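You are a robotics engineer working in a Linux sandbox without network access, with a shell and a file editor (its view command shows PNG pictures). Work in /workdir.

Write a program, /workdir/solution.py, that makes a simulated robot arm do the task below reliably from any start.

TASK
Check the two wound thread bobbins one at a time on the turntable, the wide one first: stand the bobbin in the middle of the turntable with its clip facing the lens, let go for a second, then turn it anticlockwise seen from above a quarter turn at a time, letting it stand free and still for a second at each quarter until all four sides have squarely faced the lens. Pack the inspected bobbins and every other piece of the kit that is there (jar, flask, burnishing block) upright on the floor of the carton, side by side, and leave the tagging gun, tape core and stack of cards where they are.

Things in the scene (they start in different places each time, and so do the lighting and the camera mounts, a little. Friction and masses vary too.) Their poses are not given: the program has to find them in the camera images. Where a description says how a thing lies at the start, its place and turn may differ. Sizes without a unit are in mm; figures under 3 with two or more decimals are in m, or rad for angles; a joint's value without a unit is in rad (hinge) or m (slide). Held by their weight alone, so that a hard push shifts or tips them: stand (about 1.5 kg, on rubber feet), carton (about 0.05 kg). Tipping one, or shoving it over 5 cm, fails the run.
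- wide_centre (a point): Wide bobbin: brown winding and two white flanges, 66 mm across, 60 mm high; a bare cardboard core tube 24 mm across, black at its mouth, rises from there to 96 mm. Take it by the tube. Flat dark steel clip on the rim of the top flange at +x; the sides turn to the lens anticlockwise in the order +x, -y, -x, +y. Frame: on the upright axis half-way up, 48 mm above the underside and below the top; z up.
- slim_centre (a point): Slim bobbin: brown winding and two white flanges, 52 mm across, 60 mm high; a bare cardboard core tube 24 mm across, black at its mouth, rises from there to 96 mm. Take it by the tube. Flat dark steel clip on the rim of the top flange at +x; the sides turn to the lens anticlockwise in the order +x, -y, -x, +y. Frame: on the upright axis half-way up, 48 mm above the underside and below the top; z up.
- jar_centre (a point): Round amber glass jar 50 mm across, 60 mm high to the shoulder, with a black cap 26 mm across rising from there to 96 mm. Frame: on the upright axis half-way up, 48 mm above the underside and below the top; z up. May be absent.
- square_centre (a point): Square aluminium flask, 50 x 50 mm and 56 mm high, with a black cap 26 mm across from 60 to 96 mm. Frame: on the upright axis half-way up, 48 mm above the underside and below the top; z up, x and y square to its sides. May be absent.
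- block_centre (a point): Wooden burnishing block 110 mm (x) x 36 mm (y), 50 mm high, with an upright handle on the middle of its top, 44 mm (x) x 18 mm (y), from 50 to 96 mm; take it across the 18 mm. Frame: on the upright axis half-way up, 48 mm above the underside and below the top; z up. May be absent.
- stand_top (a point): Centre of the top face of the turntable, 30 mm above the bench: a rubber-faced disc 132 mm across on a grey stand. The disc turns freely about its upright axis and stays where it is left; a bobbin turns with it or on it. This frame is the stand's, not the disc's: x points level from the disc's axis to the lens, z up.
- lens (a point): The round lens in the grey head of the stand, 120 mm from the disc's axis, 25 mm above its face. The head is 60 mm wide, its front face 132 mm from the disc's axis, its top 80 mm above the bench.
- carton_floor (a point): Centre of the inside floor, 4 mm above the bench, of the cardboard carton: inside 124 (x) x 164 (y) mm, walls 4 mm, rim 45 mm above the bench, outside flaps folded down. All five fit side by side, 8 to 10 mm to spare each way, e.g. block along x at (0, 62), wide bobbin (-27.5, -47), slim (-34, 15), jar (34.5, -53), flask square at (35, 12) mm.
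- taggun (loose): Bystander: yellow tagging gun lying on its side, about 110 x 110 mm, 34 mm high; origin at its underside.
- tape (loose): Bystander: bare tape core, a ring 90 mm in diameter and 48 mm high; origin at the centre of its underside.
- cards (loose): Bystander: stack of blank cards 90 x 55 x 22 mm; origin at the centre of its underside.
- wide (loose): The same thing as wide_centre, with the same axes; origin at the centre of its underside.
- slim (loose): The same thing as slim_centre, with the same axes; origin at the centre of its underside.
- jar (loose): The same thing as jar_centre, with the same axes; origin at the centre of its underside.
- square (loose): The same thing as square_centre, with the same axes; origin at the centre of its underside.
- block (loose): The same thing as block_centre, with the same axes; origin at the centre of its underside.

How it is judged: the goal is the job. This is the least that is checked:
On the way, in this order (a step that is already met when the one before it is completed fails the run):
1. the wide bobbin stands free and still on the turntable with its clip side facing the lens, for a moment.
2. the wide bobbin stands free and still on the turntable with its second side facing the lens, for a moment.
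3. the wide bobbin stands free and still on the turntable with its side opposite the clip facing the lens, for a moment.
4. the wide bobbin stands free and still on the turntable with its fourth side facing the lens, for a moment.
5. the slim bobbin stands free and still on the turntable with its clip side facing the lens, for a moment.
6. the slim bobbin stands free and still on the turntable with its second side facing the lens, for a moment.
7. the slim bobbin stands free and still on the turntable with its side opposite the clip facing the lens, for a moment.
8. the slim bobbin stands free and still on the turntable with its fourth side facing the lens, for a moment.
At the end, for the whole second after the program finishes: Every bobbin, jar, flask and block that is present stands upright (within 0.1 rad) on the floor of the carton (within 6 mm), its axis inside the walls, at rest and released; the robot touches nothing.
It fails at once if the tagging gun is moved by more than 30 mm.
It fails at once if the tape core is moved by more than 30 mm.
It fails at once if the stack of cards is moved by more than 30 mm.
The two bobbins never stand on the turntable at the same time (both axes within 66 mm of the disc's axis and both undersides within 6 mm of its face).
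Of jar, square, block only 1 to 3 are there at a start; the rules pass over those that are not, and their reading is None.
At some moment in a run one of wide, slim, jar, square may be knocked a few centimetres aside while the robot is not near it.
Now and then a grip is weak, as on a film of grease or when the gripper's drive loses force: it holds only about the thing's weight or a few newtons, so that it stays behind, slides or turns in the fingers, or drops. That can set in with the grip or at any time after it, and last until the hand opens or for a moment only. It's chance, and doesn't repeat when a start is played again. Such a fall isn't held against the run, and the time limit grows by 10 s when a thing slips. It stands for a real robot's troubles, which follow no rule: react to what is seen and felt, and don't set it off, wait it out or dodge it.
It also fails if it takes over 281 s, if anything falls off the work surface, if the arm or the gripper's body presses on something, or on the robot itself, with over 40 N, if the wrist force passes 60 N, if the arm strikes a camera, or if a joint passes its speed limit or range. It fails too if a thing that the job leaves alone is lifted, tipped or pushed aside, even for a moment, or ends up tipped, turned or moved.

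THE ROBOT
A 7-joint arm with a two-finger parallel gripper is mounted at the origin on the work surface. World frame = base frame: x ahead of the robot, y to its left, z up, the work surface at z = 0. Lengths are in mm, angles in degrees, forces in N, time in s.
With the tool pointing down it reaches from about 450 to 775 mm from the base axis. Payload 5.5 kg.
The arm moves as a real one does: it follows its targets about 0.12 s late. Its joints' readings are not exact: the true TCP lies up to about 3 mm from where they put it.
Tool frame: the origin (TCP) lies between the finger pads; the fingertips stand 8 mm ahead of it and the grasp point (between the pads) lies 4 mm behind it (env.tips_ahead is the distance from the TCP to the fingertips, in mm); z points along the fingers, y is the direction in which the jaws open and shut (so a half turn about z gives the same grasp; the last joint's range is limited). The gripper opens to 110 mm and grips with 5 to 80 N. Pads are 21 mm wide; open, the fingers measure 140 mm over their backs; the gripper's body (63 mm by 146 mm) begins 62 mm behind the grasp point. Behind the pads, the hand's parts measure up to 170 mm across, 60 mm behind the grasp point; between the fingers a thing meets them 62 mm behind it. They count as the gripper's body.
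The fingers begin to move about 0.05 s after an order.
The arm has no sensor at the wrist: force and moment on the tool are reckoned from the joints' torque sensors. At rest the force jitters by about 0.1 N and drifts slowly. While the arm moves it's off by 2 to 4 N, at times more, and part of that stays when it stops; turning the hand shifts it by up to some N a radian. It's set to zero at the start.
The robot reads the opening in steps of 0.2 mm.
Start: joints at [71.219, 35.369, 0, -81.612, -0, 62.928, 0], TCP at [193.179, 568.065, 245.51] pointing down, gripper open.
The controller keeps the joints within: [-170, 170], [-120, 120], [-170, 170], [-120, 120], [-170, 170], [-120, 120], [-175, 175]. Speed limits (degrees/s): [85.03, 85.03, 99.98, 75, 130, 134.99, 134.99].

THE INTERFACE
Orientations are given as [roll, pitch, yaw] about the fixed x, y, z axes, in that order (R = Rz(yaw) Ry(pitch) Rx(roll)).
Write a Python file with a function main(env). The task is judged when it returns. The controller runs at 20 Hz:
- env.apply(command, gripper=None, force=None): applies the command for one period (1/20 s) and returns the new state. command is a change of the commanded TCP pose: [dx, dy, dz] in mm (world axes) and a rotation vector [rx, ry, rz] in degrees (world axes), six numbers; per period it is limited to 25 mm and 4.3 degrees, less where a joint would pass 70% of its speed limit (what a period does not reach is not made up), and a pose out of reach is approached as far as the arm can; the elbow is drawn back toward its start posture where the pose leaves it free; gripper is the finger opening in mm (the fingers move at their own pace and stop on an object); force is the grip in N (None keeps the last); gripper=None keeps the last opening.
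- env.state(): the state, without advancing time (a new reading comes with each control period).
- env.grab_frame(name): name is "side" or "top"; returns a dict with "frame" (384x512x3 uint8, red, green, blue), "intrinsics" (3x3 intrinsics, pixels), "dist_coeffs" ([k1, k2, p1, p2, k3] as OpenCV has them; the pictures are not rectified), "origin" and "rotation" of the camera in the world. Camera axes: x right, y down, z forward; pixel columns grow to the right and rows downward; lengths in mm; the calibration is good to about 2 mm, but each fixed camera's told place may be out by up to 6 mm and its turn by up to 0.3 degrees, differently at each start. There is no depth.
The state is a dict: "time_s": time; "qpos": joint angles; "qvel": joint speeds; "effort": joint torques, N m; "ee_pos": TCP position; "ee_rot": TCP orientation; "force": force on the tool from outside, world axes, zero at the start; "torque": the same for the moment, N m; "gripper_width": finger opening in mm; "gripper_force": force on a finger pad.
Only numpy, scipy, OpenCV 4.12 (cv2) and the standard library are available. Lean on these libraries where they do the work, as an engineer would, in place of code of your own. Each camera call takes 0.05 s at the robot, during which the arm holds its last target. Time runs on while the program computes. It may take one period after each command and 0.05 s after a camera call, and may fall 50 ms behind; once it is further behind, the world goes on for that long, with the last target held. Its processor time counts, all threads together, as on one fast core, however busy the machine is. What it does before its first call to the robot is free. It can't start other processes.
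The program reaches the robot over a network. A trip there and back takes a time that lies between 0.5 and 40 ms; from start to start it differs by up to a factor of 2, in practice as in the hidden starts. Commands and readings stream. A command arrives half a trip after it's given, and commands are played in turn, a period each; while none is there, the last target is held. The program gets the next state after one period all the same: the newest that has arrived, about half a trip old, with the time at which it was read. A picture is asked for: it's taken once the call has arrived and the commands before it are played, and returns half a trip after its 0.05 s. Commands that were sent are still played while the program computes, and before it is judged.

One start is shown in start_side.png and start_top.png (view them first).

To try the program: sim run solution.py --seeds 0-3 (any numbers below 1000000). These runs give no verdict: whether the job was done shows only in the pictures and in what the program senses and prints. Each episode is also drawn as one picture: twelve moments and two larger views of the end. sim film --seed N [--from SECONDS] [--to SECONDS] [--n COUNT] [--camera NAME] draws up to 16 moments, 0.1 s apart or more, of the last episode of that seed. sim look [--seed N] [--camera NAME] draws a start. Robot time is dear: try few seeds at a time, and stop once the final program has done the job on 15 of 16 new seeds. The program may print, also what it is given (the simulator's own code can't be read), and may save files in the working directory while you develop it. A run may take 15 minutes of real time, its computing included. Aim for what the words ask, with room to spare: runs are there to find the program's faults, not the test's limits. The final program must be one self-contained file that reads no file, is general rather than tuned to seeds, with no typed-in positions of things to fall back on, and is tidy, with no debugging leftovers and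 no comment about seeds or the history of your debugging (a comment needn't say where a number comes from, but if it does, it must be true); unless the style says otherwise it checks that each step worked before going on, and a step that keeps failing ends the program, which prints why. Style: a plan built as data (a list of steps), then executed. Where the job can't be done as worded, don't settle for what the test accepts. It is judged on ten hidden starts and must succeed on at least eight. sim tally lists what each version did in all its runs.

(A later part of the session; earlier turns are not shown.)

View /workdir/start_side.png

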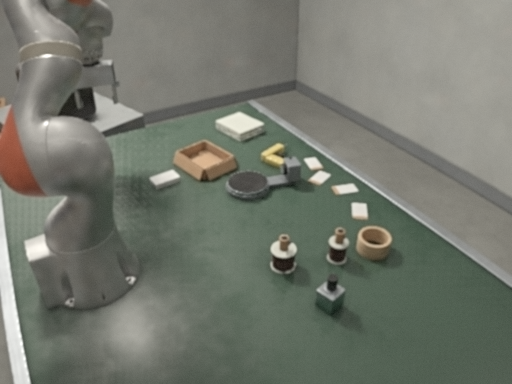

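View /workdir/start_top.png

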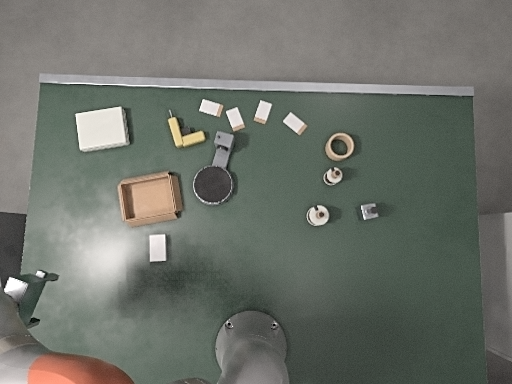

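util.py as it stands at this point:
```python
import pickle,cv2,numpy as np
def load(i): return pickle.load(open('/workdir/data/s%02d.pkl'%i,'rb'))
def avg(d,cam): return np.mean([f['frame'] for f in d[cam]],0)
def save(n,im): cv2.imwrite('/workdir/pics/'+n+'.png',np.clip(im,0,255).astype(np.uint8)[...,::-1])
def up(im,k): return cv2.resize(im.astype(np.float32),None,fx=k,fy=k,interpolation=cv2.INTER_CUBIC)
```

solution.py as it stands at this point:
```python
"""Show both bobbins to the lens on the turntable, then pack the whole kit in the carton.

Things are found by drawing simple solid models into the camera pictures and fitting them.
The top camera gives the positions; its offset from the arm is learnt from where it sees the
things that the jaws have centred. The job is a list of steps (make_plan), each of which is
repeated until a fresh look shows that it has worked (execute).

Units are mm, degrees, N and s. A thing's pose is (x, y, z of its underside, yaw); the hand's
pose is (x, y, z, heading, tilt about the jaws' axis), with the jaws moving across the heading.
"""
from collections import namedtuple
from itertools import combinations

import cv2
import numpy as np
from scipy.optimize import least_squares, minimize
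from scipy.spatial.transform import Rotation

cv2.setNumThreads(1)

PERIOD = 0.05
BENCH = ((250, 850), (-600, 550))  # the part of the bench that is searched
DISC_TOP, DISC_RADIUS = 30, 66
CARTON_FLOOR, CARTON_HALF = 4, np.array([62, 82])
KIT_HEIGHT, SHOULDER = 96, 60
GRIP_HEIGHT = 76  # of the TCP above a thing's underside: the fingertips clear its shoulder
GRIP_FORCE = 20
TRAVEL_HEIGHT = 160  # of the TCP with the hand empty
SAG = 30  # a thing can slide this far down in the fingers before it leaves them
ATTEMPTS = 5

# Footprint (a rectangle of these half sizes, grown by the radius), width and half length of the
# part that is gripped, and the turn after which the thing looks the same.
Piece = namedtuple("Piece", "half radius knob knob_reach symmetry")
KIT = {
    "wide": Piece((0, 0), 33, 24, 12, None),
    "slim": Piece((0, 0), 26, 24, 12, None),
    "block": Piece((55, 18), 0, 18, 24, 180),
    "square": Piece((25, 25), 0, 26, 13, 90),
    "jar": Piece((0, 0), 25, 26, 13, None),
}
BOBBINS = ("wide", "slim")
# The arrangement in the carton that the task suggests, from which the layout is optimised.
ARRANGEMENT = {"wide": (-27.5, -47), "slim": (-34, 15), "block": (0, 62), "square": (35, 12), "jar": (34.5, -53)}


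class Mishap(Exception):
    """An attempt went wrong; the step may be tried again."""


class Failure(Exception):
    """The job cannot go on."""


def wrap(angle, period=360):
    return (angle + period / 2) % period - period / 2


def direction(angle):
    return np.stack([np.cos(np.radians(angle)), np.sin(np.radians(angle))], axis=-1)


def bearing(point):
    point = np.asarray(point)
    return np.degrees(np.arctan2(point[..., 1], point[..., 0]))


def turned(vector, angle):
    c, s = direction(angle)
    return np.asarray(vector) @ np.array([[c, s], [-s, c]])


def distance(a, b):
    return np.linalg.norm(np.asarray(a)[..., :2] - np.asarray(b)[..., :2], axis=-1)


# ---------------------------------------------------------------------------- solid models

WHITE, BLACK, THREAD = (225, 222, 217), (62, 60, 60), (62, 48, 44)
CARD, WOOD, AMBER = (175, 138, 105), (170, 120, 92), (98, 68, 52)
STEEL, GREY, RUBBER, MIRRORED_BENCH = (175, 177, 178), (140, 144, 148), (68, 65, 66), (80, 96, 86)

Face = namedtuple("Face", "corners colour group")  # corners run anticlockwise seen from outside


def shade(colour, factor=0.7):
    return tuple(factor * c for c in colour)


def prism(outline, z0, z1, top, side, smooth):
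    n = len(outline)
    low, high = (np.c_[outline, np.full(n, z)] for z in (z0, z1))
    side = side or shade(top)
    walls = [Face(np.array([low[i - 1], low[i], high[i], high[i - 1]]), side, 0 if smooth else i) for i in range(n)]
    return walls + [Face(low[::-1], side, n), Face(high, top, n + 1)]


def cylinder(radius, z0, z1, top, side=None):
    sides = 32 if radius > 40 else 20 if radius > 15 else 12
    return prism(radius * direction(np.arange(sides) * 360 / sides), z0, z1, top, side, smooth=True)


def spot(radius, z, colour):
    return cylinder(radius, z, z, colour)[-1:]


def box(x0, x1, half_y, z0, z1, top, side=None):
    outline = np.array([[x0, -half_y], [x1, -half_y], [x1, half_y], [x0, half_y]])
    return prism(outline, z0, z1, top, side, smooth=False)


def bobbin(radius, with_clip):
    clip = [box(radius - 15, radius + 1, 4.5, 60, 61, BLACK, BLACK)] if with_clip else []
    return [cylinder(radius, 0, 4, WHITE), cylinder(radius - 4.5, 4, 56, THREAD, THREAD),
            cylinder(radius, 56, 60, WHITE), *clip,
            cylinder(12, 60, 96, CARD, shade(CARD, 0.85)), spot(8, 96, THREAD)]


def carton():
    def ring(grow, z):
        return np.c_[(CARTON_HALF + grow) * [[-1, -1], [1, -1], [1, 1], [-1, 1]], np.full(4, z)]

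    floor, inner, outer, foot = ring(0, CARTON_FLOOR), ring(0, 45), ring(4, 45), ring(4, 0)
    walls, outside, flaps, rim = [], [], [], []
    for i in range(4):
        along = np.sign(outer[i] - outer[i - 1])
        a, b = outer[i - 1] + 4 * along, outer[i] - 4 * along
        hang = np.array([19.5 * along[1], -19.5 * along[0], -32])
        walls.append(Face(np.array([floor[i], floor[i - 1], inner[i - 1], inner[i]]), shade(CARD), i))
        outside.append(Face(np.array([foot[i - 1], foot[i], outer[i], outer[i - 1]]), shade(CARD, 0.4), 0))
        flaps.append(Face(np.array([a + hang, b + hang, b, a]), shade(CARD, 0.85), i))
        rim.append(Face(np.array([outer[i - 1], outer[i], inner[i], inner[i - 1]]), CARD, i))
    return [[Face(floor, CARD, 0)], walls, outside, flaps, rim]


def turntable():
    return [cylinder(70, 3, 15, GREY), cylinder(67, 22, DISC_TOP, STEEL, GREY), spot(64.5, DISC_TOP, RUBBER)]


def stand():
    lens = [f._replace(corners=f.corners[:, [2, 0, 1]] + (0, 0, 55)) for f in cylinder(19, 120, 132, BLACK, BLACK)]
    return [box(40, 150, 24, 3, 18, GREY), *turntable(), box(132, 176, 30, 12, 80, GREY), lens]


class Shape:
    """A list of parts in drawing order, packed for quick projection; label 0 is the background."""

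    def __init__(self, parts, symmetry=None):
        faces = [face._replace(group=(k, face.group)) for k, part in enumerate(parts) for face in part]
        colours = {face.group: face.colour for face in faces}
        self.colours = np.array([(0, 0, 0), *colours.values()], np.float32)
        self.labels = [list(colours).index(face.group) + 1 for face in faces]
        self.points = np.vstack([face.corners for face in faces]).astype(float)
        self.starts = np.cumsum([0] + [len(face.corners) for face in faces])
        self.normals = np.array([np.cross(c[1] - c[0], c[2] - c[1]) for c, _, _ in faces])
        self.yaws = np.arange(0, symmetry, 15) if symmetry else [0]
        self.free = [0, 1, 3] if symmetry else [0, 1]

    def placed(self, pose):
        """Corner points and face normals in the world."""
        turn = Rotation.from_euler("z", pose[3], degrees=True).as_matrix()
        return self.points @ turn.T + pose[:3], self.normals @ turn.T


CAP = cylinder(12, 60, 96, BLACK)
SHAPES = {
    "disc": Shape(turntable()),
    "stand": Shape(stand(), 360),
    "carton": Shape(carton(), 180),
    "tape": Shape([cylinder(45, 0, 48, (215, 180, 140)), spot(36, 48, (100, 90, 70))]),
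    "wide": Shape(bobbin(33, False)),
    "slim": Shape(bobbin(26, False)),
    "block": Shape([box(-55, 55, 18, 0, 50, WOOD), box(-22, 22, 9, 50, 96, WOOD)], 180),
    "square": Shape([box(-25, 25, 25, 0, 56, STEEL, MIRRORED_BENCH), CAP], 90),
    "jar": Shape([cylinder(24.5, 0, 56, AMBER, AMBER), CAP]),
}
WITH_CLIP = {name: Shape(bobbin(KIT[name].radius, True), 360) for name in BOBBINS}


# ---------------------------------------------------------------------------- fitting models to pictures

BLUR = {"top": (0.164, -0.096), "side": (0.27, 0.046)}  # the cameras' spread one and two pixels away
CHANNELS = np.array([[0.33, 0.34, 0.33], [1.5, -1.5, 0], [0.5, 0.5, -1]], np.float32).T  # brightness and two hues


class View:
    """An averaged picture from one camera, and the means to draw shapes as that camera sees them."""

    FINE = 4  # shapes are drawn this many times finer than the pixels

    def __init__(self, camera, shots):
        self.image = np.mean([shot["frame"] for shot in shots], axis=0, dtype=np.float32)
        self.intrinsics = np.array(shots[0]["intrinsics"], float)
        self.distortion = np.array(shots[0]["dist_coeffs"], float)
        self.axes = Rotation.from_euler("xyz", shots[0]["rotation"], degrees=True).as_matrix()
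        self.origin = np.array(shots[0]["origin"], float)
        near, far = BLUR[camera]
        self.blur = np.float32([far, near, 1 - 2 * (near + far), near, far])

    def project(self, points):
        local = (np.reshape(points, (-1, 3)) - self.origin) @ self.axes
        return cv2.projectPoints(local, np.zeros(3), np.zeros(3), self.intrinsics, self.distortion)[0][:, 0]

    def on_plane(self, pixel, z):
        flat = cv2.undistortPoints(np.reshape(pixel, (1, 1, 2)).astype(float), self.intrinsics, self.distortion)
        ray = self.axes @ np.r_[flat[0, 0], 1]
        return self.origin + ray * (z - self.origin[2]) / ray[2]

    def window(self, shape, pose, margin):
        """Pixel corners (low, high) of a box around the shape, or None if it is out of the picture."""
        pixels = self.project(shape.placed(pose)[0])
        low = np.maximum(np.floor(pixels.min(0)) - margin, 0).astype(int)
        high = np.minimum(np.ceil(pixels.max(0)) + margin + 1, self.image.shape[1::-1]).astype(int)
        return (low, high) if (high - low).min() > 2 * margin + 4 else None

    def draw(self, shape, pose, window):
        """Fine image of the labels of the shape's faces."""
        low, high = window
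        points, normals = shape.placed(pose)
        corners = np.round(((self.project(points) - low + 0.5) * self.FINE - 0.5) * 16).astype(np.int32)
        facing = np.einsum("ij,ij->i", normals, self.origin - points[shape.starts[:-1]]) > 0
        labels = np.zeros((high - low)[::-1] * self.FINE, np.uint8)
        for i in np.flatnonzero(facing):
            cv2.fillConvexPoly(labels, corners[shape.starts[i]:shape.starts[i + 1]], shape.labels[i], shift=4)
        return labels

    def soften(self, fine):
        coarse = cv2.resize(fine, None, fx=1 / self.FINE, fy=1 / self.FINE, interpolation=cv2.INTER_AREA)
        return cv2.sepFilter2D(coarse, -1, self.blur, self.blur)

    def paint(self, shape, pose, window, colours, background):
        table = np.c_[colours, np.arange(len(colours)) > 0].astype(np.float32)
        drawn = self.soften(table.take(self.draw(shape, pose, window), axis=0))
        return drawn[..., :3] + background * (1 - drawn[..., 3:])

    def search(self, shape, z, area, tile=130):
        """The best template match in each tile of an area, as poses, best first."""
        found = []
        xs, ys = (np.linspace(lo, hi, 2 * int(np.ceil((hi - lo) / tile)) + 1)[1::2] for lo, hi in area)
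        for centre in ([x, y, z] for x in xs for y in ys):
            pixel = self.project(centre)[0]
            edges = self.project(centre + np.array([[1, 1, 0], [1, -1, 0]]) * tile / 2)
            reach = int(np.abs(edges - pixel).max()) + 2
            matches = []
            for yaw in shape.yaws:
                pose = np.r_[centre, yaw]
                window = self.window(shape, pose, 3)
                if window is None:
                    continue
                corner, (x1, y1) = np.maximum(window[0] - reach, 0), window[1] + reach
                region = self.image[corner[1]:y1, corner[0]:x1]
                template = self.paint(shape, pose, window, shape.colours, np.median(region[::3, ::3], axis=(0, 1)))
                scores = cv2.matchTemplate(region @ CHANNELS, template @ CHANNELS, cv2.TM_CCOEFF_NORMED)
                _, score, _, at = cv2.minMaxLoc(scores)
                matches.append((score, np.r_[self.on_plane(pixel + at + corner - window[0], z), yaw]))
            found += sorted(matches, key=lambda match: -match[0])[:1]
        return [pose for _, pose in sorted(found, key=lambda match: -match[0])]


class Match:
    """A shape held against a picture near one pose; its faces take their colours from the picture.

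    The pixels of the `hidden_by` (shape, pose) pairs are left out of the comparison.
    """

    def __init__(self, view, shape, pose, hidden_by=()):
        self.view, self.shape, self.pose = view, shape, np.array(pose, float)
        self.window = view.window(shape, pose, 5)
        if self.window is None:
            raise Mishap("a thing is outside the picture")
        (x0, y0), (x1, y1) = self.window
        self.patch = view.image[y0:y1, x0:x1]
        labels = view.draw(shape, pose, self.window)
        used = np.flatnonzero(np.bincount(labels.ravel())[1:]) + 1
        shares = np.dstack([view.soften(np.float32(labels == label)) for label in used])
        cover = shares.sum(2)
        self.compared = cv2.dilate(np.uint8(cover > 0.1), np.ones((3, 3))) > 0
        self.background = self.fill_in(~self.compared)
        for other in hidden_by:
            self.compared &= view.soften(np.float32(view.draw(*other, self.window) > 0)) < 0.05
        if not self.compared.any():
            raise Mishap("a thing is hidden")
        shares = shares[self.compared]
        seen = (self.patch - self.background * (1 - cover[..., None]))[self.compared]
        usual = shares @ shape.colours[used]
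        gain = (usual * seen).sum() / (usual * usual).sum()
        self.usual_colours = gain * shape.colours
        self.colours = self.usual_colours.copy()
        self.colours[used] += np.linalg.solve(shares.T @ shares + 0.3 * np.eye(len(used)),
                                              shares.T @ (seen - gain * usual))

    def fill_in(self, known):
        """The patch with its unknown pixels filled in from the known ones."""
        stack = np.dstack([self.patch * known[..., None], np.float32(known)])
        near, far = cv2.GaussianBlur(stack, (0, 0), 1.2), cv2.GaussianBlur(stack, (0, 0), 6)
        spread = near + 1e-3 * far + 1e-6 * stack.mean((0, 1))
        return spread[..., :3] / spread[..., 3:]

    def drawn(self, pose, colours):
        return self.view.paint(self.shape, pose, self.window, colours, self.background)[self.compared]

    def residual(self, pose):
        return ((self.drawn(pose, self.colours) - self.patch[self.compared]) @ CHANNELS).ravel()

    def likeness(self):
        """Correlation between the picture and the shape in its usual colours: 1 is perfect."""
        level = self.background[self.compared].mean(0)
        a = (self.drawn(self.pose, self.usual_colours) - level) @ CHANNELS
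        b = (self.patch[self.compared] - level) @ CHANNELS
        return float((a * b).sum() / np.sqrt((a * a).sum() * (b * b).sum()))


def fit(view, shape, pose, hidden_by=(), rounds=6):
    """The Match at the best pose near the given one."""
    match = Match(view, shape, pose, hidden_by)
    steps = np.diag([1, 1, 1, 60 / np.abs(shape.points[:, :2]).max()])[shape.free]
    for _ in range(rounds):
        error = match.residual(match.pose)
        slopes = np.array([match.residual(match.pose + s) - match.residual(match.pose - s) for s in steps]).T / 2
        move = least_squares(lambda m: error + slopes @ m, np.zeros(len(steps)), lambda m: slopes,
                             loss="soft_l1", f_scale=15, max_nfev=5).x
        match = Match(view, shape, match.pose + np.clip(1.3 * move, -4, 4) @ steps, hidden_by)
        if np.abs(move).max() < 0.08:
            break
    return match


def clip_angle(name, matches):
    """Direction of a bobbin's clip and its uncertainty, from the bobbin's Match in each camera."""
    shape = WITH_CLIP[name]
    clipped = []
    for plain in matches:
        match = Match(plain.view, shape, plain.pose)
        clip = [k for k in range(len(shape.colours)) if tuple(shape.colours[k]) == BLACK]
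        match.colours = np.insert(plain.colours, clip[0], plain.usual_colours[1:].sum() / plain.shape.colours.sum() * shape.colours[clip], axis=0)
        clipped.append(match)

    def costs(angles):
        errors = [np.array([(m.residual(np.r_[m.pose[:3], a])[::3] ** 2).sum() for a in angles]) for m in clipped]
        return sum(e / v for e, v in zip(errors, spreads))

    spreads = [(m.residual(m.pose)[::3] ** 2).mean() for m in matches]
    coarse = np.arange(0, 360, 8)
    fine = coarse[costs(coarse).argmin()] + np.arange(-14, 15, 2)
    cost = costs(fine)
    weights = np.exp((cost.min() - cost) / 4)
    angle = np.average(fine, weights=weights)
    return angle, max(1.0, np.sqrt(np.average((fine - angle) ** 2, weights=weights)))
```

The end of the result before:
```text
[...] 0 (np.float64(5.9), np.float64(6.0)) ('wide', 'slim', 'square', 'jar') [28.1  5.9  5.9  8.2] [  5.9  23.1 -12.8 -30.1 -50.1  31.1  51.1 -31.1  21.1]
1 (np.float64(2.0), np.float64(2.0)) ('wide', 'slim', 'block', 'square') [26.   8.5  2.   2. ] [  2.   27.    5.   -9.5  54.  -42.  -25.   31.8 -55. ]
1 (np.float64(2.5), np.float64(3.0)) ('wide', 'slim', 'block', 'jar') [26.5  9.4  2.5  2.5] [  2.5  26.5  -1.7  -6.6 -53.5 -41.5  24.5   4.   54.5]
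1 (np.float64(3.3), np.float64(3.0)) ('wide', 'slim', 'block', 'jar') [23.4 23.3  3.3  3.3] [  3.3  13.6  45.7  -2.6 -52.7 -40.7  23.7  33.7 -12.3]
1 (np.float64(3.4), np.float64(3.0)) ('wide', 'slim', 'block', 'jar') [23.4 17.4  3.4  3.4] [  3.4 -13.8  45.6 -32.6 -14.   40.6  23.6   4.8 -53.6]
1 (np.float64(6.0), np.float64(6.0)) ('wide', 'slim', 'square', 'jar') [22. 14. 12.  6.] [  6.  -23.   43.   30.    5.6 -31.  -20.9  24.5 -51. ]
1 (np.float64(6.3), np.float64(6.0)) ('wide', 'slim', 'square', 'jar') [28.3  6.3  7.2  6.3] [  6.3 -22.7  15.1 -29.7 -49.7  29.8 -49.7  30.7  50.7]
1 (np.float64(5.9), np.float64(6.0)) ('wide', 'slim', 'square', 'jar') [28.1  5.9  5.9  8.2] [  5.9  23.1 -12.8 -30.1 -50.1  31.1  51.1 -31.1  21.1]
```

```bash
cd /workdir; python3 - <<'E'
s=open('solution.py').read()
s=s[:s.index('def clip_angle')]
s=s.replace('''    def search(self, shape, z, area, tile=130):
        """The best template match in each tile of an area, as poses, best first."""
        found = []
''','''    def without(self, things):
        """The picture with these (shape, pose) pairs painted out."""
        mask = np.zeros(self.image.shape[:2], np.uint8)
        for shape, pose in things:
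            window = self.window(shape, pose, 2)
            if window is not None:
                (x0, y0), (x1, y1) = window
                mask[y0:y1, x0:x1] |= self.cover(shape, pose, window) > 0.05
        return np.float32(cv2.inpaint(np.uint8(self.image), cv2.dilate(mask, None), 2, cv2.INPAINT_TELEA))

    def search(self, shape, z, area, ignored=(), tile=130):
        """The best template match in each tile of an area, as poses, best first."""
        image = self.without(ignored)
        found = []
''').replace("region = self.image[corner","region = image[corner")
s=s.replace('''    def paint(self''','''    def cover(self, shape, pose, window):
        return self.soften(np.float32(self.draw(shape, pose, window) > 0))

    def paint(self''').replace("view.soften(np.float32(view.draw(*other, self.window) > 0)) < 0.05","view.cover(*other, self.window) < 0.05")
s=s.replace('''        gain = (usual * seen).sum() / (usual * usual).sum()
        self.usual_colours = gain * shape.colours
        self.colours = self.usual_colours.copy()
''','''        self.gain = (usual * seen).sum() / (usual * usual).sum()
        self.colours = self.gain * shape.colours
''').replace("(seen - gain * usual)","(seen - self.gain * usual)").replace("self.usual_colours","self.gain * self.shape.colours")
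s=s.replace('''    def drawn(self, pose, colours):
        return self.view.paint(self.shape, pose, self.window, colours, self.background)[self.compared]

    def residual(self, pose):
        return ((self.drawn(pose, self.colours) - self.patch[self.compared]) @ CHANNELS).ravel()
''','''    def drawn(self, shape, pose, colours):
        return self.view.paint(shape, pose, self.window, colours, self.background)[self.compared]

    def residual(self, pose):
        return ((self.drawn(self.shape, pose, self.colours) - self.patch[self.compared]) @ CHANNELS).ravel()
''').replace("self.drawn(self.pose, self.gain","self.drawn(self.shape, self.pose, self.gain")
s=s.replace('''    clip = [box(radius - 15, radius + 1, 4.5, 60, 61, BLACK, BLACK)] if with_clip else []''','''    clip = [box(radius - 15, radius + 1, 4.5, 61, 61, BLACK)[-1:]] if with_clip else []''')
s+='''def clip_angle(name, matches, expected=None):
    """Direction of a bobbin's clip, from the bobbin's Match in each camera.

    In either picture the clip may glint or be hidden, so each only votes for the directions in
    which it shows a narrow dark mark; the tube's shadow is too broad to count.
    """
    shape, step = WITH_CLIP[name], 4
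    angles = np.arange(0, 360, step)
    clip = shape.colours.tolist().index(list(BLACK))
    votes = np.zeros(len(angles))
    for match in matches:
        colours = np.insert(match.colours, clip, match.gain * shape.colours[clip], axis=0)
        plain = match.drawn(match.shape, match.pose, match.colours).mean(1)
        unexplained = match.patch[match.compared].mean(1) - plain
        marks = np.array([match.drawn(shape, np.r_[match.pose[:3], a], colours).mean(1) - plain for a in angles])
        sizes = np.linalg.norm(marks, axis=1)
        evidence = marks @ unexplained / np.hypot(sizes, 0.3 * sizes.max()) / unexplained.std()
        flanks = np.maximum((np.roll(evidence, 28 // step) + np.roll(evidence, -28 // step)) / 2, 0)
        votes += np.maximum(evidence - flanks, 0) ** 2
    favour = 1 if expected is None else np.where(np.abs(wrap(angles - expected)) < 12, 2, 1)
    peak = angles[np.argmax(votes * favour)]
    offsets = wrap(angles - peak)
    near = np.abs(offsets) <= 16
    return peak + np.average(offsets[near], weights=np.maximum(votes[near] - 0.6 * votes[near].max(), 0))


# ---------------------------------------------------------------------------- the scene

class Calibration:
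    """Affine correction from the top camera's positions to the arm's."""

    SPREAD = np.array([[6, 6], [0.003, 0.003], [0.003, 0.003]])  # expected size of each coefficient

    def __init__(self):
        self.origin = None
        self.rows, self.values = [], []
        self.coefficients = np.zeros((3, 2))

    def terms(self, point):
        return np.r_[1, point[:2] - (point[:2] if self.origin is None else self.origin)]

    def to_arm(self, pose):
        return np.r_[pose[:2] + self.terms(pose) @ self.coefficients, pose[2:]]

    def to_camera(self, pose):
        return 2 * pose - self.to_arm(pose)

    def learn(self, seen, true, axis, noise):
        """Take in that a thing seen at `seen` stands at `true`, as measured along `axis`."""
        if self.origin is None:
            self.origin = seen[:2].copy()
        self.rows.append((np.outer(self.terms(seen), axis) * self.SPREAD).ravel() / noise)
        self.values.append(axis @ (true[:2] - seen[:2]) / noise)
        rows, values = np.vstack([self.rows, np.eye(6)]), np.r_[self.values, np.zeros(6)]
        scaled = least_squares(lambda c: rows @ c - values, np.zeros(6), loss="soft_l1").x
        self.coefficients = scaled.reshape(3, 2) * self.SPREAD


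Sighting = namedtuple("Sighting", "score top side")


class Scene:
    """Where everything is, as the top camera sees it."""

    PRESENT = 0.72  # least score of a sighting

    def __init__(self, env):
        self.env = env
        self.poses = {}
        self.sightings = {}
        self.take_pictures()
        self.survey()

    def picture(self, camera, frames):
        return View(camera, [self.env.grab_frame(camera) for _ in range(frames)])

    def take_pictures(self):
        self.top, self.side = self.picture("top", 2), self.picture("side", 1)

    def kit(self, but=None):
        return [name for name in KIT if name in self.poses and name != but]

    def solids(self, names):
        return [(SHAPES[name], self.poses[name]) for name in names]

    def in_carton(self, point):
        return turned(point[:2] - self.poses["carton"][:2], -self.poses["carton"][3])

    def support(self, point):
        """Height of the surface on which a thing at this point stands."""
        if distance(point, self.poses["stand"]) < DISC_RADIUS:
            return DISC_TOP
        return CARTON_FLOOR if (np.abs(self.in_carton(point)) < CARTON_HALF).all() else 0

    def survey(self):
        disc = fit(self.top, SHAPES["disc"], self.top.search(SHAPES["disc"], 0, BENCH)[0]).pose
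        from_side = fit(self.side, SHAPES["disc"], disc, rounds=12).pose
        self.side_shift = from_side - disc
        yaw = max(range(0, 360, 6), key=lambda yaw: sum(
            Match(view, SHAPES["stand"], np.r_[pose[:3], yaw]).likeness()
            for view, pose in ((self.top, disc), (self.side, from_side))))
        self.keep("stand", self.sight("stand", np.r_[disc[:3], yaw]))
        for name in ("carton", "tape", *KIT):
            self.keep(name, self.best_sighting(name, self.top.search(SHAPES[name], 0, BENCH, self.solids(self.poses))))
        missing = [name for name in ("stand", "carton", *BOBBINS) if name not in self.poses]
        if missing:
            raise Failure("cannot find: " + ", ".join(missing))

    def sight(self, name, pose):
        """Fit a thing in both pictures, near the pose."""
        near = [other for other in self.kit(but=name) if distance(self.poses[other], pose) < 200]
        matches = []
        for view, shift in ((self.top, 0), (self.side, self.side_shift)):
            nearer = [other for other in near
                      if name == "carton" or distance(self.poses[other], view.origin) < distance(pose, view.origin)]
            hidden_by = [(shape, place + shift) for shape, place in self.solids(nearer)]
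            try:
                matches.append(fit(view, SHAPES[name], pose + shift, hidden_by, rounds=6 if view is self.top else 3))
            except Mishap:
                return None
            pose = matches[0].pose
        top, side = matches
        return Sighting(0.6 * top.likeness() + 0.4 * side.likeness(), top, side)

    def best_sighting(self, name, candidates):
        sightings = [self.sight(name, pose) for pose in candidates[:4]]
        return max(filter(None, sightings), key=lambda sighting: sighting.score, default=None)

    def keep(self, name, sighting):
        """Adopt the sighting if it is convincing."""
        if sighting is None or not sighting.score >= self.PRESENT:
            return False
        pose = sighting.top.pose.copy()
        if name in BOBBINS:
            expected = self.poses[name][3] if name in self.poses else None
            pose[3] = clip_angle(name, (sighting.top, sighting.side), expected)
        self.poses[name], self.sightings[name] = pose, sighting
        return True

    def update(self, name):
        """Find a thing again in the latest pictures: where it was, or else anywhere."""
        last = self.poses[name]
        sighting = self.sight(name, last)
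        if sighting and distance(sighting.top.pose, last) < 6 and self.keep(name, sighting):
            return True
        others = self.kit(but=name)
        if name not in KIT:
            places = [(0, around(last, 65), others)]
        else:
            places = [(0, BENCH, [other for other in self.poses if other != name]),
                      (DISC_TOP, around(self.poses["stand"], 60), others),
                      (CARTON_FLOOR, around(self.poses["carton"], 65), others)]
        sightings = [sighting]
        for z, area, ignored in places:
            candidates = self.top.search(SHAPES[name], z, area, self.solids(ignored))
            sightings.append(self.best_sighting(name, [c for c in candidates if name not in KIT or self.support(c) == z]))
        return self.keep(name, max(filter(None, sightings), key=lambda s: s.score, default=None))

    def has_moved(self, name):
        """Whether the side camera, which sees under the hand, shows the thing gone from its place."""
        before = self.sightings[name].side
        now = fit(self.picture("side", 1), before.shape, before.pose, before.hidden_by, rounds=3)
        return distance(now.pose, before.pose) > 9 or now.likeness() < before.likeness() - 0.25


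def around(point, reach):
    return [(c - reach, c + reach) for c in point[:2]]


# ---------------------------------------------------------------------------- the arm

def orientation(pose):
    return Rotation.from_euler("xyz", [180, pose[4], pose[3] + 180], degrees=True)


def joint_angles(path):
    """Rough base, shoulder, elbow and wrist angles along a path of hand poses."""
    shoulder_height, upper_arm, forearm, hand = 360, 420, 400, 275
    fingers = np.c_[np.sin(np.radians(path[:, 4:])) * direction(path[:, 3]), -np.cos(np.radians(path[:, 4]))]
    wrist = path[:, :3] - hand * fingers - (0, 0, shoulder_height)
    reach = np.linalg.norm(wrist, axis=1)
    elbow = np.arccos(np.clip((reach ** 2 - upper_arm ** 2 - forearm ** 2) / (2 * upper_arm * forearm), -1, 1))
    shoulder = np.arccos(wrist[:, 2] / reach) - elbow / 2
    return np.c_[bearing(wrist), np.degrees(shoulder), np.degrees(elbow), bearing(wrist) - path[:, 3]]


def arc(start, end, bulge=0):
    """Hand poses along an arc about the arm's base, pushed outward by `bulge` half-way."""
    path = np.linspace(start, end, 60)
    radii = np.linspace(distance(start, (0, 0)), distance(end, (0, 0)), 60) + bulge * np.sin(np.linspace(0, np.pi, 60))
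    path[:, :2] = radii[:, None] * direction(np.linspace(bearing(start), bearing(end), 60))
    return path


class Arm:
    JOINT_RATES = np.array([50, 48, 42, 78])  # for joint_angles, within the controller's limits
    TURN_RATE = 75
    RAMP = 7  # periods over which a move speeds up and slows down

    def __init__(self, env):
        self.env = env
        self.state = env.state()
        facing = bearing(self.state["ee_pos"])
        self.pose = np.r_[self.state["ee_pos"], facing + wrap(self.state["ee_rot"][2] - 180 - facing), 0]
        self.opening = self.state["gripper_width"]
        self.held_width = None

    def send(self, command):
        self.state = self.env.apply(command, self.opening, GRIP_FORCE)
        if self.held_width is not None and self.state["gripper_width"] < self.held_width - 5:
            self.held_width = None
            raise Mishap("it slipped out of the fingers")

    def step_to(self, pose):
        turn = (orientation(pose) * orientation(self.pose).inv()).as_rotvec(degrees=True)
        shift, self.pose = pose[:3] - self.pose[:3], np.array(pose, float)
        self.send(np.r_[shift, turn])

    def wait(self, seconds):
        for _ in range(int(np.ceil(seconds / PERIOD))):
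            self.send(np.zeros(6))

    def follow(self, path, speed=400):
        """Run along a path of hand poses that starts at the present one."""
        steps = np.diff(path, axis=0)
        durations = np.c_[np.linalg.norm(steps[:, :3], axis=1) / speed,
                          np.linalg.norm(steps[:, 3:], axis=1) / self.TURN_RATE,
                          np.abs(np.diff(joint_angles(path), axis=0)) / self.JOINT_RATES].max(1)
        clock = np.r_[0, np.cumsum(durations)]
        if clock[-1] < 1e-4:
            return
        pace = np.convolve(np.ones(int(np.ceil(clock[-1] / PERIOD))), np.hanning(self.RAMP + 2)[1:-1])
        for time in np.cumsum(pace) / pace.sum() * clock[-1]:
            self.step_to(np.array([np.interp(time, clock, column) for column in path.T]))

    def move(self, pose, speed=250):
        self.follow(np.linspace(self.pose, pose, 20), speed)

    def with_height(self, z):
        return np.r_[self.pose[:2], z, self.pose[3:]]

    def rise_to(self, z, speed=250):
        self.move(self.with_height(max(z, self.pose[2])), speed)

    def come_to_rest(self):
        for _ in range(30):
            self.wait(PERIOD)
            if np.abs(self.state["qvel"]).max() < 0.4:
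                break

    def settle(self):
        """Come to rest and make up for whatever the controller left undone."""
        for _ in range(4):
            self.come_to_rest()
            shift = self.pose[:3] - self.state["ee_pos"]
            actual = Rotation.from_euler("xyz", self.state["ee_rot"], degrees=True)
            turn = (orientation(self.pose) * actual.inv()).as_rotvec(degrees=True)
            if np.linalg.norm(shift) < 0.4 and np.linalg.norm(turn) < 0.15:
                return
            periods = 1 + int(max(np.linalg.norm(shift) / 4, np.linalg.norm(turn)))
            for _ in range(periods):
                self.send(np.r_[shift, turn] / periods)
            self.wait(0.2)
        raise Mishap("the arm cannot reach the place")

    def lower(self, z, speed, limit):
        """Go down toward z, but stop at a rise in force of `limit`; return whether that happened."""
        forces = [self.state["force"][2]]
        goal = self.with_height(z)
        rate, lag = 0, 4
        while lag:
            rate = min(speed, rate + 20)
            lag -= self.pose[2] <= z
            self.step_to(np.r_[goal[:2], max(z, self.pose[2] - rate * PERIOD), goal[3:]])
            if self.state["force"][2] - np.median(forces[-12:]) > limit:
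                self.step_to(self.with_height(self.state["ee_pos"][2] + 0.3))
                return True
            forces.append(self.state["force"][2])
        return False

    def set_jaws(self, opening, speed):
        periods = int(np.ceil(abs(opening - self.opening) / speed / PERIOD))
        for self.opening in np.linspace(self.opening, opening, periods + 1)[1:]:
            self.wait(PERIOD)

    def grip(self, width):
        """Close gently on something of this width; return whether the jaws found it."""
        self.set_jaws(width + 10, 90)
        self.set_jaws(width - 4, 45)
        self.opening = 0
        self.wait(0.3)
        found = abs(self.state["gripper_width"] - width) < 2.5
        self.held_width = width if found else None
        return found

    def release(self, opening):
        self.held_width = None
        self.opening = self.state["gripper_width"]
        self.set_jaws(opening, 70)
        self.wait(0.15)


# ---------------------------------------------------------------------------- packing geometry

def gaps(name, points, others):
    """For a piece at each of the points, its gaps to the walls and the other pieces, in the carton's frame."""
    piece, points = KIT[name], np.atleast_2d(points)
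    room = CARTON_HALF - piece.half - piece.radius
    columns = [room - points, room + points]
    for other, place in others.items():
        apart = np.abs(points - place) - piece.half - KIT[other].half
        between = np.linalg.norm(np.maximum(apart, 0), axis=1) + np.minimum(apart.max(1), 0)
        columns.append(between[:, None] - piece.radius - KIT[other].radius)
    return np.hstack(columns)


def lay_out(order):
    """A slot for each piece with the widest gaps; the last gets more, as it must go straight down."""
    def slack(values):
        places = values[1:].reshape(-1, 2)
        return np.concatenate([gaps(name, places[i], dict(zip(order[:i], places)))[0]
                               - values[0] * (3 if name == order[-1] else 1) for i, name in enumerate(order)])

    start = np.r_[0, np.ravel([ARRANGEMENT[name] for name in order])]
    best = minimize(lambda values: -values[0], start, method="SLSQP", constraints={"type": "ineq", "fun": slack})
    return dict(zip(order, best.x[1:].reshape(-1, 2)))


def entry_point(name, slot, others):
    """A roomy place near the slot at which to come down, and from which to slide into it."""
    offsets = np.mgrid[-30:31, -30:31].reshape(2, -1).T
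    room = np.minimum(gaps(name, slot + offsets, others).min(1), 8)
    return slot + offsets[np.argmax(room - 0.05 * np.linalg.norm(offsets, axis=1))]


# ---------------------------------------------------------------------------- the job

Step = namedtuple("Step", "action piece side", defaults=(None, None))
Release = namedtuple("Release", "piece place axes time")  # the jaws had centred the piece along these axes


def make_plan(present):
    """The steps. The pieces are packed in an order that leaves each of them a roomy way in."""
    def inspect(bobbin):
        return [Step("show", bobbin, side) for side in range(4)]

    steps = [Step("calibrate", "wide"), Step("pack", "jar"), *inspect("wide"), Step("pack", "wide"),
             Step("pack", "block"), *inspect("slim"), Step("pack", "slim"), Step("pack", "square")]
    return [step for step in steps if step.piece in present] + [Step("finish")]


class Job:
    """Each action does its step if that is still needed, looks, and returns whether it is done."""

    def __init__(self, env):
        self.arm = Arm(env)
        self.lookout = self.arm.pose.copy()  # from here the arm hides nothing
        self.scene = Scene(env)
        self.calibration = Calibration()
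        self.plan = make_plan(self.scene.kit())
        self.slots = lay_out([step.piece for step in self.plan if step.action == "pack"])
        self.last_release = None
        self.suspicious = True

    # ---- actions

    def calibrate(self, step):
        """Centre a bobbin between the jaws where it stands, and see where the camera puts it."""
        self.take(step.piece, self.grip_heading(step.piece), centre=True)
        self.let_go(step.piece, self.where(step.piece), both_axes=True)
        self.look_at_all()
        return bool(self.calibration.rows)

    def show(self, step):
        """Have the bobbin stand free in the middle of the turntable with one side to the lens."""
        name, stand = step.piece, self.scene.poses["stand"]
        if not self.facing_lens(name, step.side):
            goal = self.calibration.to_arm(np.r_[stand[:2], DISC_TOP, stand[3] + 90 * step.side])
            if distance(self.where(name), goal) < 2.5:
                self.turn_on_disc(name, goal)
            else:
                self.transfer(name, goal)
            self.look_at_turntable(name)
        self.arm.wait(self.last_release.time + 1.5 - self.arm.state["time_s"])
        return self.facing_lens(name, step.side)

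    def pack(self, step):
        name = step.piece
        if not self.in_slot(name):
            contents = {other: self.scene.in_carton(self.scene.poses[other]) for other in self.scene.kit(but=name)
                        if self.scene.poses[other][2] == CARTON_FLOOR}
            for other, place in contents.items():
                if gaps(name, self.slots[name], {other: place})[0, -1] < -3 and not self.in_slot(other):
                    return self.pack(Step("pack", other)) and False
            carton = self.scene.poses["carton"]
            entry, goal = (self.calibration.to_arm(np.r_[carton[:2] + turned(p, carton[3]), CARTON_FLOOR, carton[3]])
                           for p in (entry_point(name, self.slots[name], contents), self.slots[name]))
            self.transfer(name, goal, entry)
            self.look_at_all()
        return self.in_slot(name)

    def finish(self, _):
        """Check that everything stands in the carton, and put back what does not."""
        self.look_at_all()
        strays = [name for name in self.slots if self.scene.poses[name][2] != CARTON_FLOOR]
        for name in strays:
            self.pack(Step("pack", name))
        return not strays

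    def recover(self):
        """After a mishap: open the hand, get it clear and take a fresh look."""
        self.arm.held_width = None
        self.arm.come_to_rest()
        self.arm.release(max(self.arm.state["gripper_width"], 36))
        self.last_release = Release(None, None, [], self.arm.state["time_s"])
        self.look_at_all()

    # ---- checks

    def facing_lens(self, name, side):
        pose, stand = self.scene.poses[name], self.scene.poses["stand"]
        return distance(pose, stand) < 4 and abs(wrap(pose[3] - stand[3] - 90 * side)) < 5

    def in_slot(self, name):
        pose, symmetry = self.scene.poses[name], KIT[name].symmetry
        askew = abs(wrap(pose[3] - self.scene.poses["carton"][3], symmetry)) if symmetry else 0
        return distance(self.scene.in_carton(pose), self.slots[name]) < 7 and askew < 10

    # ---- looking

    def where(self, name):
        return self.calibration.to_arm(self.scene.poses[name])

    def travel(self, pose):
        self.arm.rise_to(TRAVEL_HEIGHT)
        self.arm.follow(arc(self.arm.pose, pose))

    def look_from(self, pose, names):
        """Update the named things; return those that are not to be seen standing."""
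        self.travel(pose)
        self.arm.come_to_rest()
        self.scene.take_pictures()
        lost = [name for name in names if not self.scene.update(name)]
        self.learn_from_release(lost)
        return lost

    def look_at_all(self):
        heading = np.clip(self.arm.pose[3], self.lookout[3] - 110, self.lookout[3] + 110)
        lost = self.look_from(np.r_[self.lookout[:3], heading, 0], ["carton", *self.scene.kit()])
        if lost:
            raise Failure("not to be seen standing upright: " + ", ".join(lost))

    def look_at_turntable(self, name):
        """Swing just far enough aside to see the bobbin."""
        stand = self.where("stand")
        aside = np.r_[max(distance(stand, (0, 0)), 500) * direction(bearing(stand) + 32), TRAVEL_HEIGHT + 10]
        if self.look_from(np.r_[aside, bearing(stand) - 15, 0], [name]):
            self.look_at_all()

    def learn_from_release(self, lost):
        release = self.last_release
        if release is None or not release.axes or release.piece not in BOBBINS or release.piece in lost:
            return
        seen = self.scene.poses[release.piece]
        if distance(self.where(release.piece), release.place) < (8 if self.calibration.rows else 17):
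            for axis in release.axes:
                self.calibration.learn(seen, release.place, axis, 1.5 if seen[2] == CARTON_FLOOR else 0.6)
        self.last_release = release._replace(axes=[])

    # ---- keeping clear

    def obstacles(self, but):
        """Upright cylinders (x, y, radius, top) that enclose what stands on the bench."""
        stand, found = self.where("stand"), []
        for name in self.scene.kit(but):
            pose, piece = self.where(name), KIT[name]
            length = piece.half[0] - piece.half[1]
            for along in np.unique([-length, 0, length]):
                centre = pose[:2] + along * direction(pose[3])
                found.append([*centre, piece.radius + 1.4 * piece.half[1], pose[2] + SHOULDER])
            length = piece.knob_reach - piece.knob / 2
            for along in np.unique([-length, length]):
                found.append([*(pose[:2] + along * direction(pose[3])), piece.knob / 2, pose[2] + KIT_HEIGHT])
        found += [[*stand[:2], 72, DISC_TOP], [*(stand[:2] + 150 * direction(stand[3])), 42, 80],
                  [*self.where("carton")[:2], 120, 45]]
        if "tape" in self.scene.poses:
            found.append([*self.where("tape")[:2], 45, 48])
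        return np.array(found)

    def finger_room(self, name, place, heading, opening):
        """Least gap between the fingers, at a piece standing at `place`, and anything as tall as they are low."""
        tall = self.obstacles(but=name)
        tall = tall[tall[:, 3] > place[2] + SHOULDER + 5]
        apart = np.abs(turned(tall[:, :2] - place[:2], -heading)) - (11, opening / 2 + 15)
        return (np.linalg.norm(np.maximum(apart, 0), axis=1) - tall[:, 2]).min(initial=15)

    def grip_heading(self, name, goal=None, turn=0):
        """A heading that leaves room for the fingers and the wrist, here and after a turn at the goal."""
        pose, piece = self.where(name), KIT[name]
        goal = pose if goal is None else goal
        headings = pose[3] + np.arange(-720, 720, 180 if name == "block" else 15)

        def merit(heading):
            wrist = max(abs(heading - bearing(pose)), abs(heading + turn - bearing(goal)))
            room = min(self.finger_room(name, pose, heading, piece.knob + 24),
                       self.finger_room(name, goal, heading + turn, piece.knob + 10))
            return min(room, 8) - 0.01 * wrist - (wrist > 150) * wrist

        return max(headings, key=merit)

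    def carry_path(self, name, end):
        """A low way for the held piece, with little under it on which it could fall."""
        obstacles = self.obstacles(but=name)
        reach = KIT[name].radius + np.hypot(*KIT[name].half) + 8
        start, span = self.arm.pose, distance(self.arm.pose, end)
        options = []
        for bulge in np.linspace(-0.3, 0.3, 9) * span:
            path = arc(start, end, bulge)
            radii = distance(path, (0, 0))
            if bulge and (radii.min() < min(440, radii[0], radii[-1]) - 1 or radii.max() > max(740, radii[0], radii[-1]) + 1):
                continue
            under = ((distance(path[:, None], obstacles) < obstacles[:, 2] + reach) * obstacles[:, 3]).max(1)
            path[:, 2] = max(under.max(), 35) + SAG + GRIP_HEIGHT
            options.append((under.max() + under.mean() + 0.05 * abs(bulge), path))
        return min(options, key=lambda option: option[0])[1]

    # ---- handling

    def take(self, name, heading, centre=False, at=None):
        """Grip a piece by its top; to `centre` it, first squeeze it from the other two sides."""
        arm, piece = self.arm, KIT[name]
        place = self.where(name) if at is None else at
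        headings = [heading]
        if centre:
            headings.insert(0, heading + (90 if heading < bearing(place) else -90))
        spare = 20 if self.calibration.rows else 36
        room = min(self.finger_room(name, place, h, piece.knob + spare) for h in np.linspace(headings[0], heading, 7))
        opening = piece.knob + max(8, spare + 2 * min(room - 3, 0))
        arm.rise_to(TRAVEL_HEIGHT)
        arm.opening = opening
        self.travel(np.r_[place[:2], TRAVEL_HEIGHT, headings[0], 0])
        arm.move(arm.with_height(place[2] + KIT_HEIGHT + 20))
        arm.settle()
        if self.suspicious and self.scene.has_moved(name):
            self.suspicious = False
            raise Mishap("it is no longer where it was seen")
        self.suspicious = True
        if arm.lower(place[2] + GRIP_HEIGHT, 60, 8):
            raise Mishap("the fingers met something on the way down")
        if centre:
            arm.grip(piece.knob)
            arm.release(opening)
            arm.move(np.r_[arm.pose[:3], heading, 0])
            arm.settle()
        if not arm.grip(piece.knob):
            raise Mishap("the jaws closed to %.1f mm" % arm.state["gripper_width"])

    def let_go(self, name, pose, both_axes=False):
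        arm = self.arm
        axes = [direction(arm.pose[3] + 90)] + both_axes * [direction(arm.pose[3])]
        place = arm.state["ee_pos"].copy()
        arm.release(KIT[name].knob + 10)
        self.scene.poses[name] = self.calibration.to_camera(np.r_[place[:2], pose[2:]])
        self.last_release = Release(name, place, axes, arm.state["time_s"])

    def turn_on_disc(self, name, goal):
        turn = wrap(goal[3] - self.where(name)[3])
        self.take(name, bearing(goal) - turn / 2, at=goal)
        self.arm.move(self.arm.pose + (0, 0, 0, turn, 0))
        self.arm.settle()
        self.let_go(name, goal)

    def transfer(self, name, goal, entry=None):
        """Carry a piece to the goal; with an `entry`, come down there and slide it to the goal."""
        arm, origin = self.arm, self.where(name)
        if entry is None:
            entry, turn = goal, wrap(goal[3] - origin[3])
        else:
            swing, symmetry = bearing(goal) - bearing(origin), KIT[name].symmetry
            turn = swing + (wrap(goal[3] - origin[3] - swing, symmetry) if symmetry else 0)
        heading = self.grip_heading(name, goal, turn)
        self.take(name, heading, centre=name in ("jar", "square") and origin[2] != CARTON_FLOOR)
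        self.carry(name, entry, heading + turn)
        if not self.set_down(entry[2]):
            self.carry(name, origin, heading)
            if self.set_down(origin[2]):
                self.let_go(name, origin)
            raise Mishap("something was in the way of setting it down")
        if distance(entry, goal) > 0.5:
            arm.rise_to(arm.pose[2] + 2.5)
            arm.move(np.r_[goal[:2], arm.pose[2:]], 35)
            arm.settle()
            arm.lower(arm.pose[2] - 5, 10, 3)
        self.let_go(name, np.r_[goal[:3], origin[3] + turn])

    def carry(self, name, place, heading):
        path = self.carry_path(name, np.r_[place[:3], heading, 0])
        path[:, 2] = max(path[0, 2], self.arm.pose[2])
        self.arm.rise_to(self.arm.pose[2] + 4, 40)
        self.arm.rise_to(path[0, 2])
        self.scene.poses[name] = self.calibration.to_camera(np.r_[place[:3], self.scene.poses[name][3]])
        self.arm.follow(path)
        self.arm.settle()

    def set_down(self, surface):
        """Lower the held piece until it stands; return whether it got down to the surface."""
        level = surface + GRIP_HEIGHT
        if not self.arm.lower(level + 5, 45, 5):
            self.arm.lower(level - 3, 12, 3)
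        return self.arm.pose[2] < level + SAG


def describe(step):
    return " ".join(str(part) for part in (step.action, step.piece) if part) + (
        "" if step.side is None else ", side %d" % (step.side + 1))


def execute(job):
    for step in job.plan:
        for _ in range(ATTEMPTS):
            try:
                if getattr(job, step.action)(step):
                    break
                trouble = "the cameras do not show it done"
            except Mishap as mishap:
                trouble = str(mishap)
                job.recover()
            print("%5.1f s  %s: %s" % (job.arm.state["time_s"], describe(step), trouble))
        else:
            raise Failure("%s failed %d times, in the end because %s" % (describe(step), ATTEMPTS, trouble))
        print("%5.1f s  %s: done" % (job.arm.state["time_s"], describe(step)))


def main(env):
    try:
        execute(Job(env))
    except (Failure, Mishap) as reason:
        print("Stopped:", reason)
'''
s=s.replace("self.view, self.shape, self.pose = view, shape, np.array(pose, float)","self.view, self.shape, self.pose, self.hidden_by = view, shape, np.array(pose, float), hidden_by")
open('solution.py','w').write(s)
E
cat > t6.py <<'E'
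from util import *; from solution import *; import time,sys
import solution
class E:
    def __init__(s,d): s.d=d; s.k=0
    def grab_frame(s,c): s.k+=1; return s.d[c][s.k%4]
keep=Scene.keep
def k(self,n,s):
    r=keep(self,n,s); print(' %s%s %.2f/%.2f'%(n[:2],'+' if r else '-',s.top.likeness(),s.side.likeness()),end=''); return r
Scene.keep=k
for i in range(int(sys.argv[1]),int(sys.argv[2])):
    t=time.process_time(); print(i,end=''); sc=Scene(E(load(i))); print(' | yaw %.0f clip %.0f %.0f  %.1fs'%(wrap(sc.poses['stand'][3]),sc.poses['wide'][3],sc.poses['slim'][3],time.process_time()-t))
E
OMP_NUM_THREADS=1 OPENBLAS_NUM_THREADS=1 python3 t6.py 0 24
```

```text
0 st+ 0.90/0.76 ca+ 0.94/0.96 ta+ 0.88/0.89 wi+ 0.94/0.94 sl+ 0.90/0.95 bl+ 0.94/0.95 sq+ 0.90/0.89 ja+ 0.87/0.90 | yaw -34 clip 19 67  4.6s
1 st+ 0.88/0.86 ca+ 0.95/0.96 ta+ 0.87/0.88 wi+ 0.94/0.95 sl+ 0.89/0.94 bl+ 0.92/0.93 sq- 0.62/0.11 ja+ 0.84/0.94 | yaw 31 clip 55 94  4.4s
2 st+ 0.90/0.83 ca+ 0.87/0.88 ta+ 0.85/0.90 wi+ 0.92/0.92 sl+ 0.90/0.92 bl+ 0.94/0.89 sq+ 0.85/0.87 ja+ 0.89/0.92 | yaw -28 clip 285 21  4.5s
3 st+ 0.91/0.76 ca+ 0.85/0.88 ta+ 0.86/0.83 wi+ 0.93/0.90 sl+ 0.86/0.88 bl- 0.70/0.51 sq+ 0.85/0.75 ja- 0.34/0.50 | yaw 6 clip 85 247  4.5s
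4 st+ 0.93/0.86 ca+ 0.94/0.96 ta+ 0.86/0.92 wi+ 0.93/0.89 sl+ 0.87/0.87 bl- 0.68/0.62 sq+ 0.86/0.89 ja+ 0.83/0.94 | yaw -30 clip 151 166  4.3s
5 st+ 0.84/0.81 ca+ 0.91/0.94 ta+ 0.86/0.89 wi+ 0.93/0.93 sl+ 0.88/0.88 bl+ 0.77/0.66 sq+ 0.87/0.83 ja- 0.55/0.34 | yaw 48 clip 167 215  4.3s
6 st+ 0.87/0.77 ca+ 0.91/0.95 ta+ 0.87/0.87 wi+ 0.91/0.90 sl+ 0.88/0.86 bl+ 0.91/0.97 sq+ 0.87/0.83 ja+ 0.80/0.93 | yaw -9 clip 95 142  4.3s
7 st+ 0.87/0.72 ca+ 0.89/0.93 ta+ 0.86/0.84 wi+ 0.94/0.89 sl+ 0.87/0.86 bl+ 0.89/0.79 sq+ 0.85/0.87 ja+ 0.81/0.85 | yaw -19 clip 327 153  4.4s
8 st+ 0.90/0.87 ca+ 0.92/0.97 ta+ 0.86/0.93 wi+ 0.91/0.92 sl+ 0.85/0.89 bl- 0.70/0.58 sq- 0.73/0.20 ja+ 0.85/0.96 | yaw 20 clip 125 200  4.5s
9 st+ 0.88/0.75 ca+ 0.90/0.94 ta+ 0.88/0.89 wi+ 0.93/0.95 sl+ 0.89/0.89 bl- 0.74/0.66 sq+ 0.86/0.84 ja- 0.32/0.52 | yaw 19 clip 53 145  4.3s
10 st+ 0.89/0.80 ca+ 0.89/0.91 ta+ 0.88/0.91 wi+ 0.95/0.91 sl+ 0.94/0.91 bl+ 0.92/0.95 sq+ 0.88/0.90 ja- 0.46/0.66 | yaw -107 clip 337 280  4.5s
11 st+ 0.92/0.83 ca+ 0.95/0.97 ta+ 0.88/0.93 wi+ 0.91/0.91 sl+ 0.86/0.89 bl+ 0.86/0.94 sq+ 0.87/0.80 ja+ 0.84/0.96 | yaw -33 clip 237 110  4.4s
12 st+ 0.90/0.86 ca+ 0.91/0.93 ta+ 0.82/0.92 wi+ 0.91/0.91 sl+ 0.81/0.93 bl- 0.66/0.52 sq+ 0.87/0.84 ja+ 0.80/0.96 | yaw -23 clip 232 72  4.4s
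13 st+ 0.91/0.78 ca+ 0.89/0.90 ta+ 0.87/0.89 wi+ 0.94/0.94 sl+ 0.89/0.91 bl+ 0.92/0.90 sq- 0.62/-0.03 ja+ 0.82/0.89 | yaw -16 clip 71 118  4.4s
14 st+ 0.80/0.76 ca+ 0.90/0.90 ta+ 0.75/0.83 wi+ 0.91/0.92 sl+ 0.87/0.90 bl- 0.69/0.56 sq- 0.76/0.34 ja+ 0.71/0.93 | yaw 24 clip 3 30  4.3s
15 st+ 0.81/0.80 ca+ 0.89/0.92 ta+ 0.70/0.86 wi+ 0.84/0.94 sl+ 0.84/0.89 bl- 0.62/0.38 sq+ 0.83/0.86 ja- 0.70/0.22 | yaw -42 clip 31 307  4.2s
16 st+ 0.90/0.87 ca+ 0.95/0.97 ta+ 0.81/0.93 wi+ 0.86/0.93 sl+ 0.84/0.95 bl+ 0.85/0.97 sq- 0.74/0.28 ja+ 0.80/0.97 | yaw -11 clip 317 24  4.2s
17 st+ 0.92/0.76 ca+ 0.89/0.92 ta+ 0.87/0.90 wi+ 0.94/0.90 sl+ 0.90/0.89 bl+ 0.92/0.88 sq- 0.61/0.11 ja- 0.35/0.71 | yaw -9 clip 236 110  4.1s
18 st+ 0.88/0.83 ca+ 0.93/0.95 ta+ 0.84/0.85 wi+ 0.93/0.90 sl+ 0.91/0.87 bl+ 0.92/0.92 sq- 0.78/0.29 ja- 0.30/0.78 | yaw -143 clip 252 225  4.1s
19 st+ 0.92/0.89 ca+ 0.94/0.96 ta+ 0.83/0.93 wi+ 0.82/0.93 sl+ 0.86/0.90 bl+ 0.87/0.97 sq- 0.71/0.24 ja+ 0.69/0.94 | yaw -31 clip 135 309  4.1s
20 st+ 0.92/0.91 ca+ 0.93/0.97 ta+ 0.87/0.93 wi+ 0.91/0.95 sl+ 0.88/0.94 bl+ 0.86/0.97 sq+ 0.88/0.92 ja+ 0.81/0.95 | yaw 1 clip 224 74  4.1s
21 st+ 0.72/0.74 ca+ 0.90/0.94 ta+ 0.86/0.82 wi+ 0.91/0.88 sl+ 0.82/0.90 bl- 0.59/0.68 sq+ 0.85/0.83 ja+ 0.85/0.88 | yaw -50 clip 350 221  4.2s
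22 st+ 0.87/0.64 ca+ 0.87/0.91 ta+ 0.84/0.83 wi+ 0.91/0.90 sl+ 0.91/0.83 bl+ 0.92/0.77 sq+ 0.89/0.81 ja+ 0.86/0.80 | yaw 10 clip 191 183  4.4s
23 st+ 0.84/0.77 ca+ 0.92/0.94 ta+ 0.79/0.85 wi+ 0.92/0.92 sl+ 0.89/0.87 bl+ 0.89/0.90 sq+ 0.86/0.85 ja+ 0.86/0.91 | yaw -27 clip 262 247  4.4s
```

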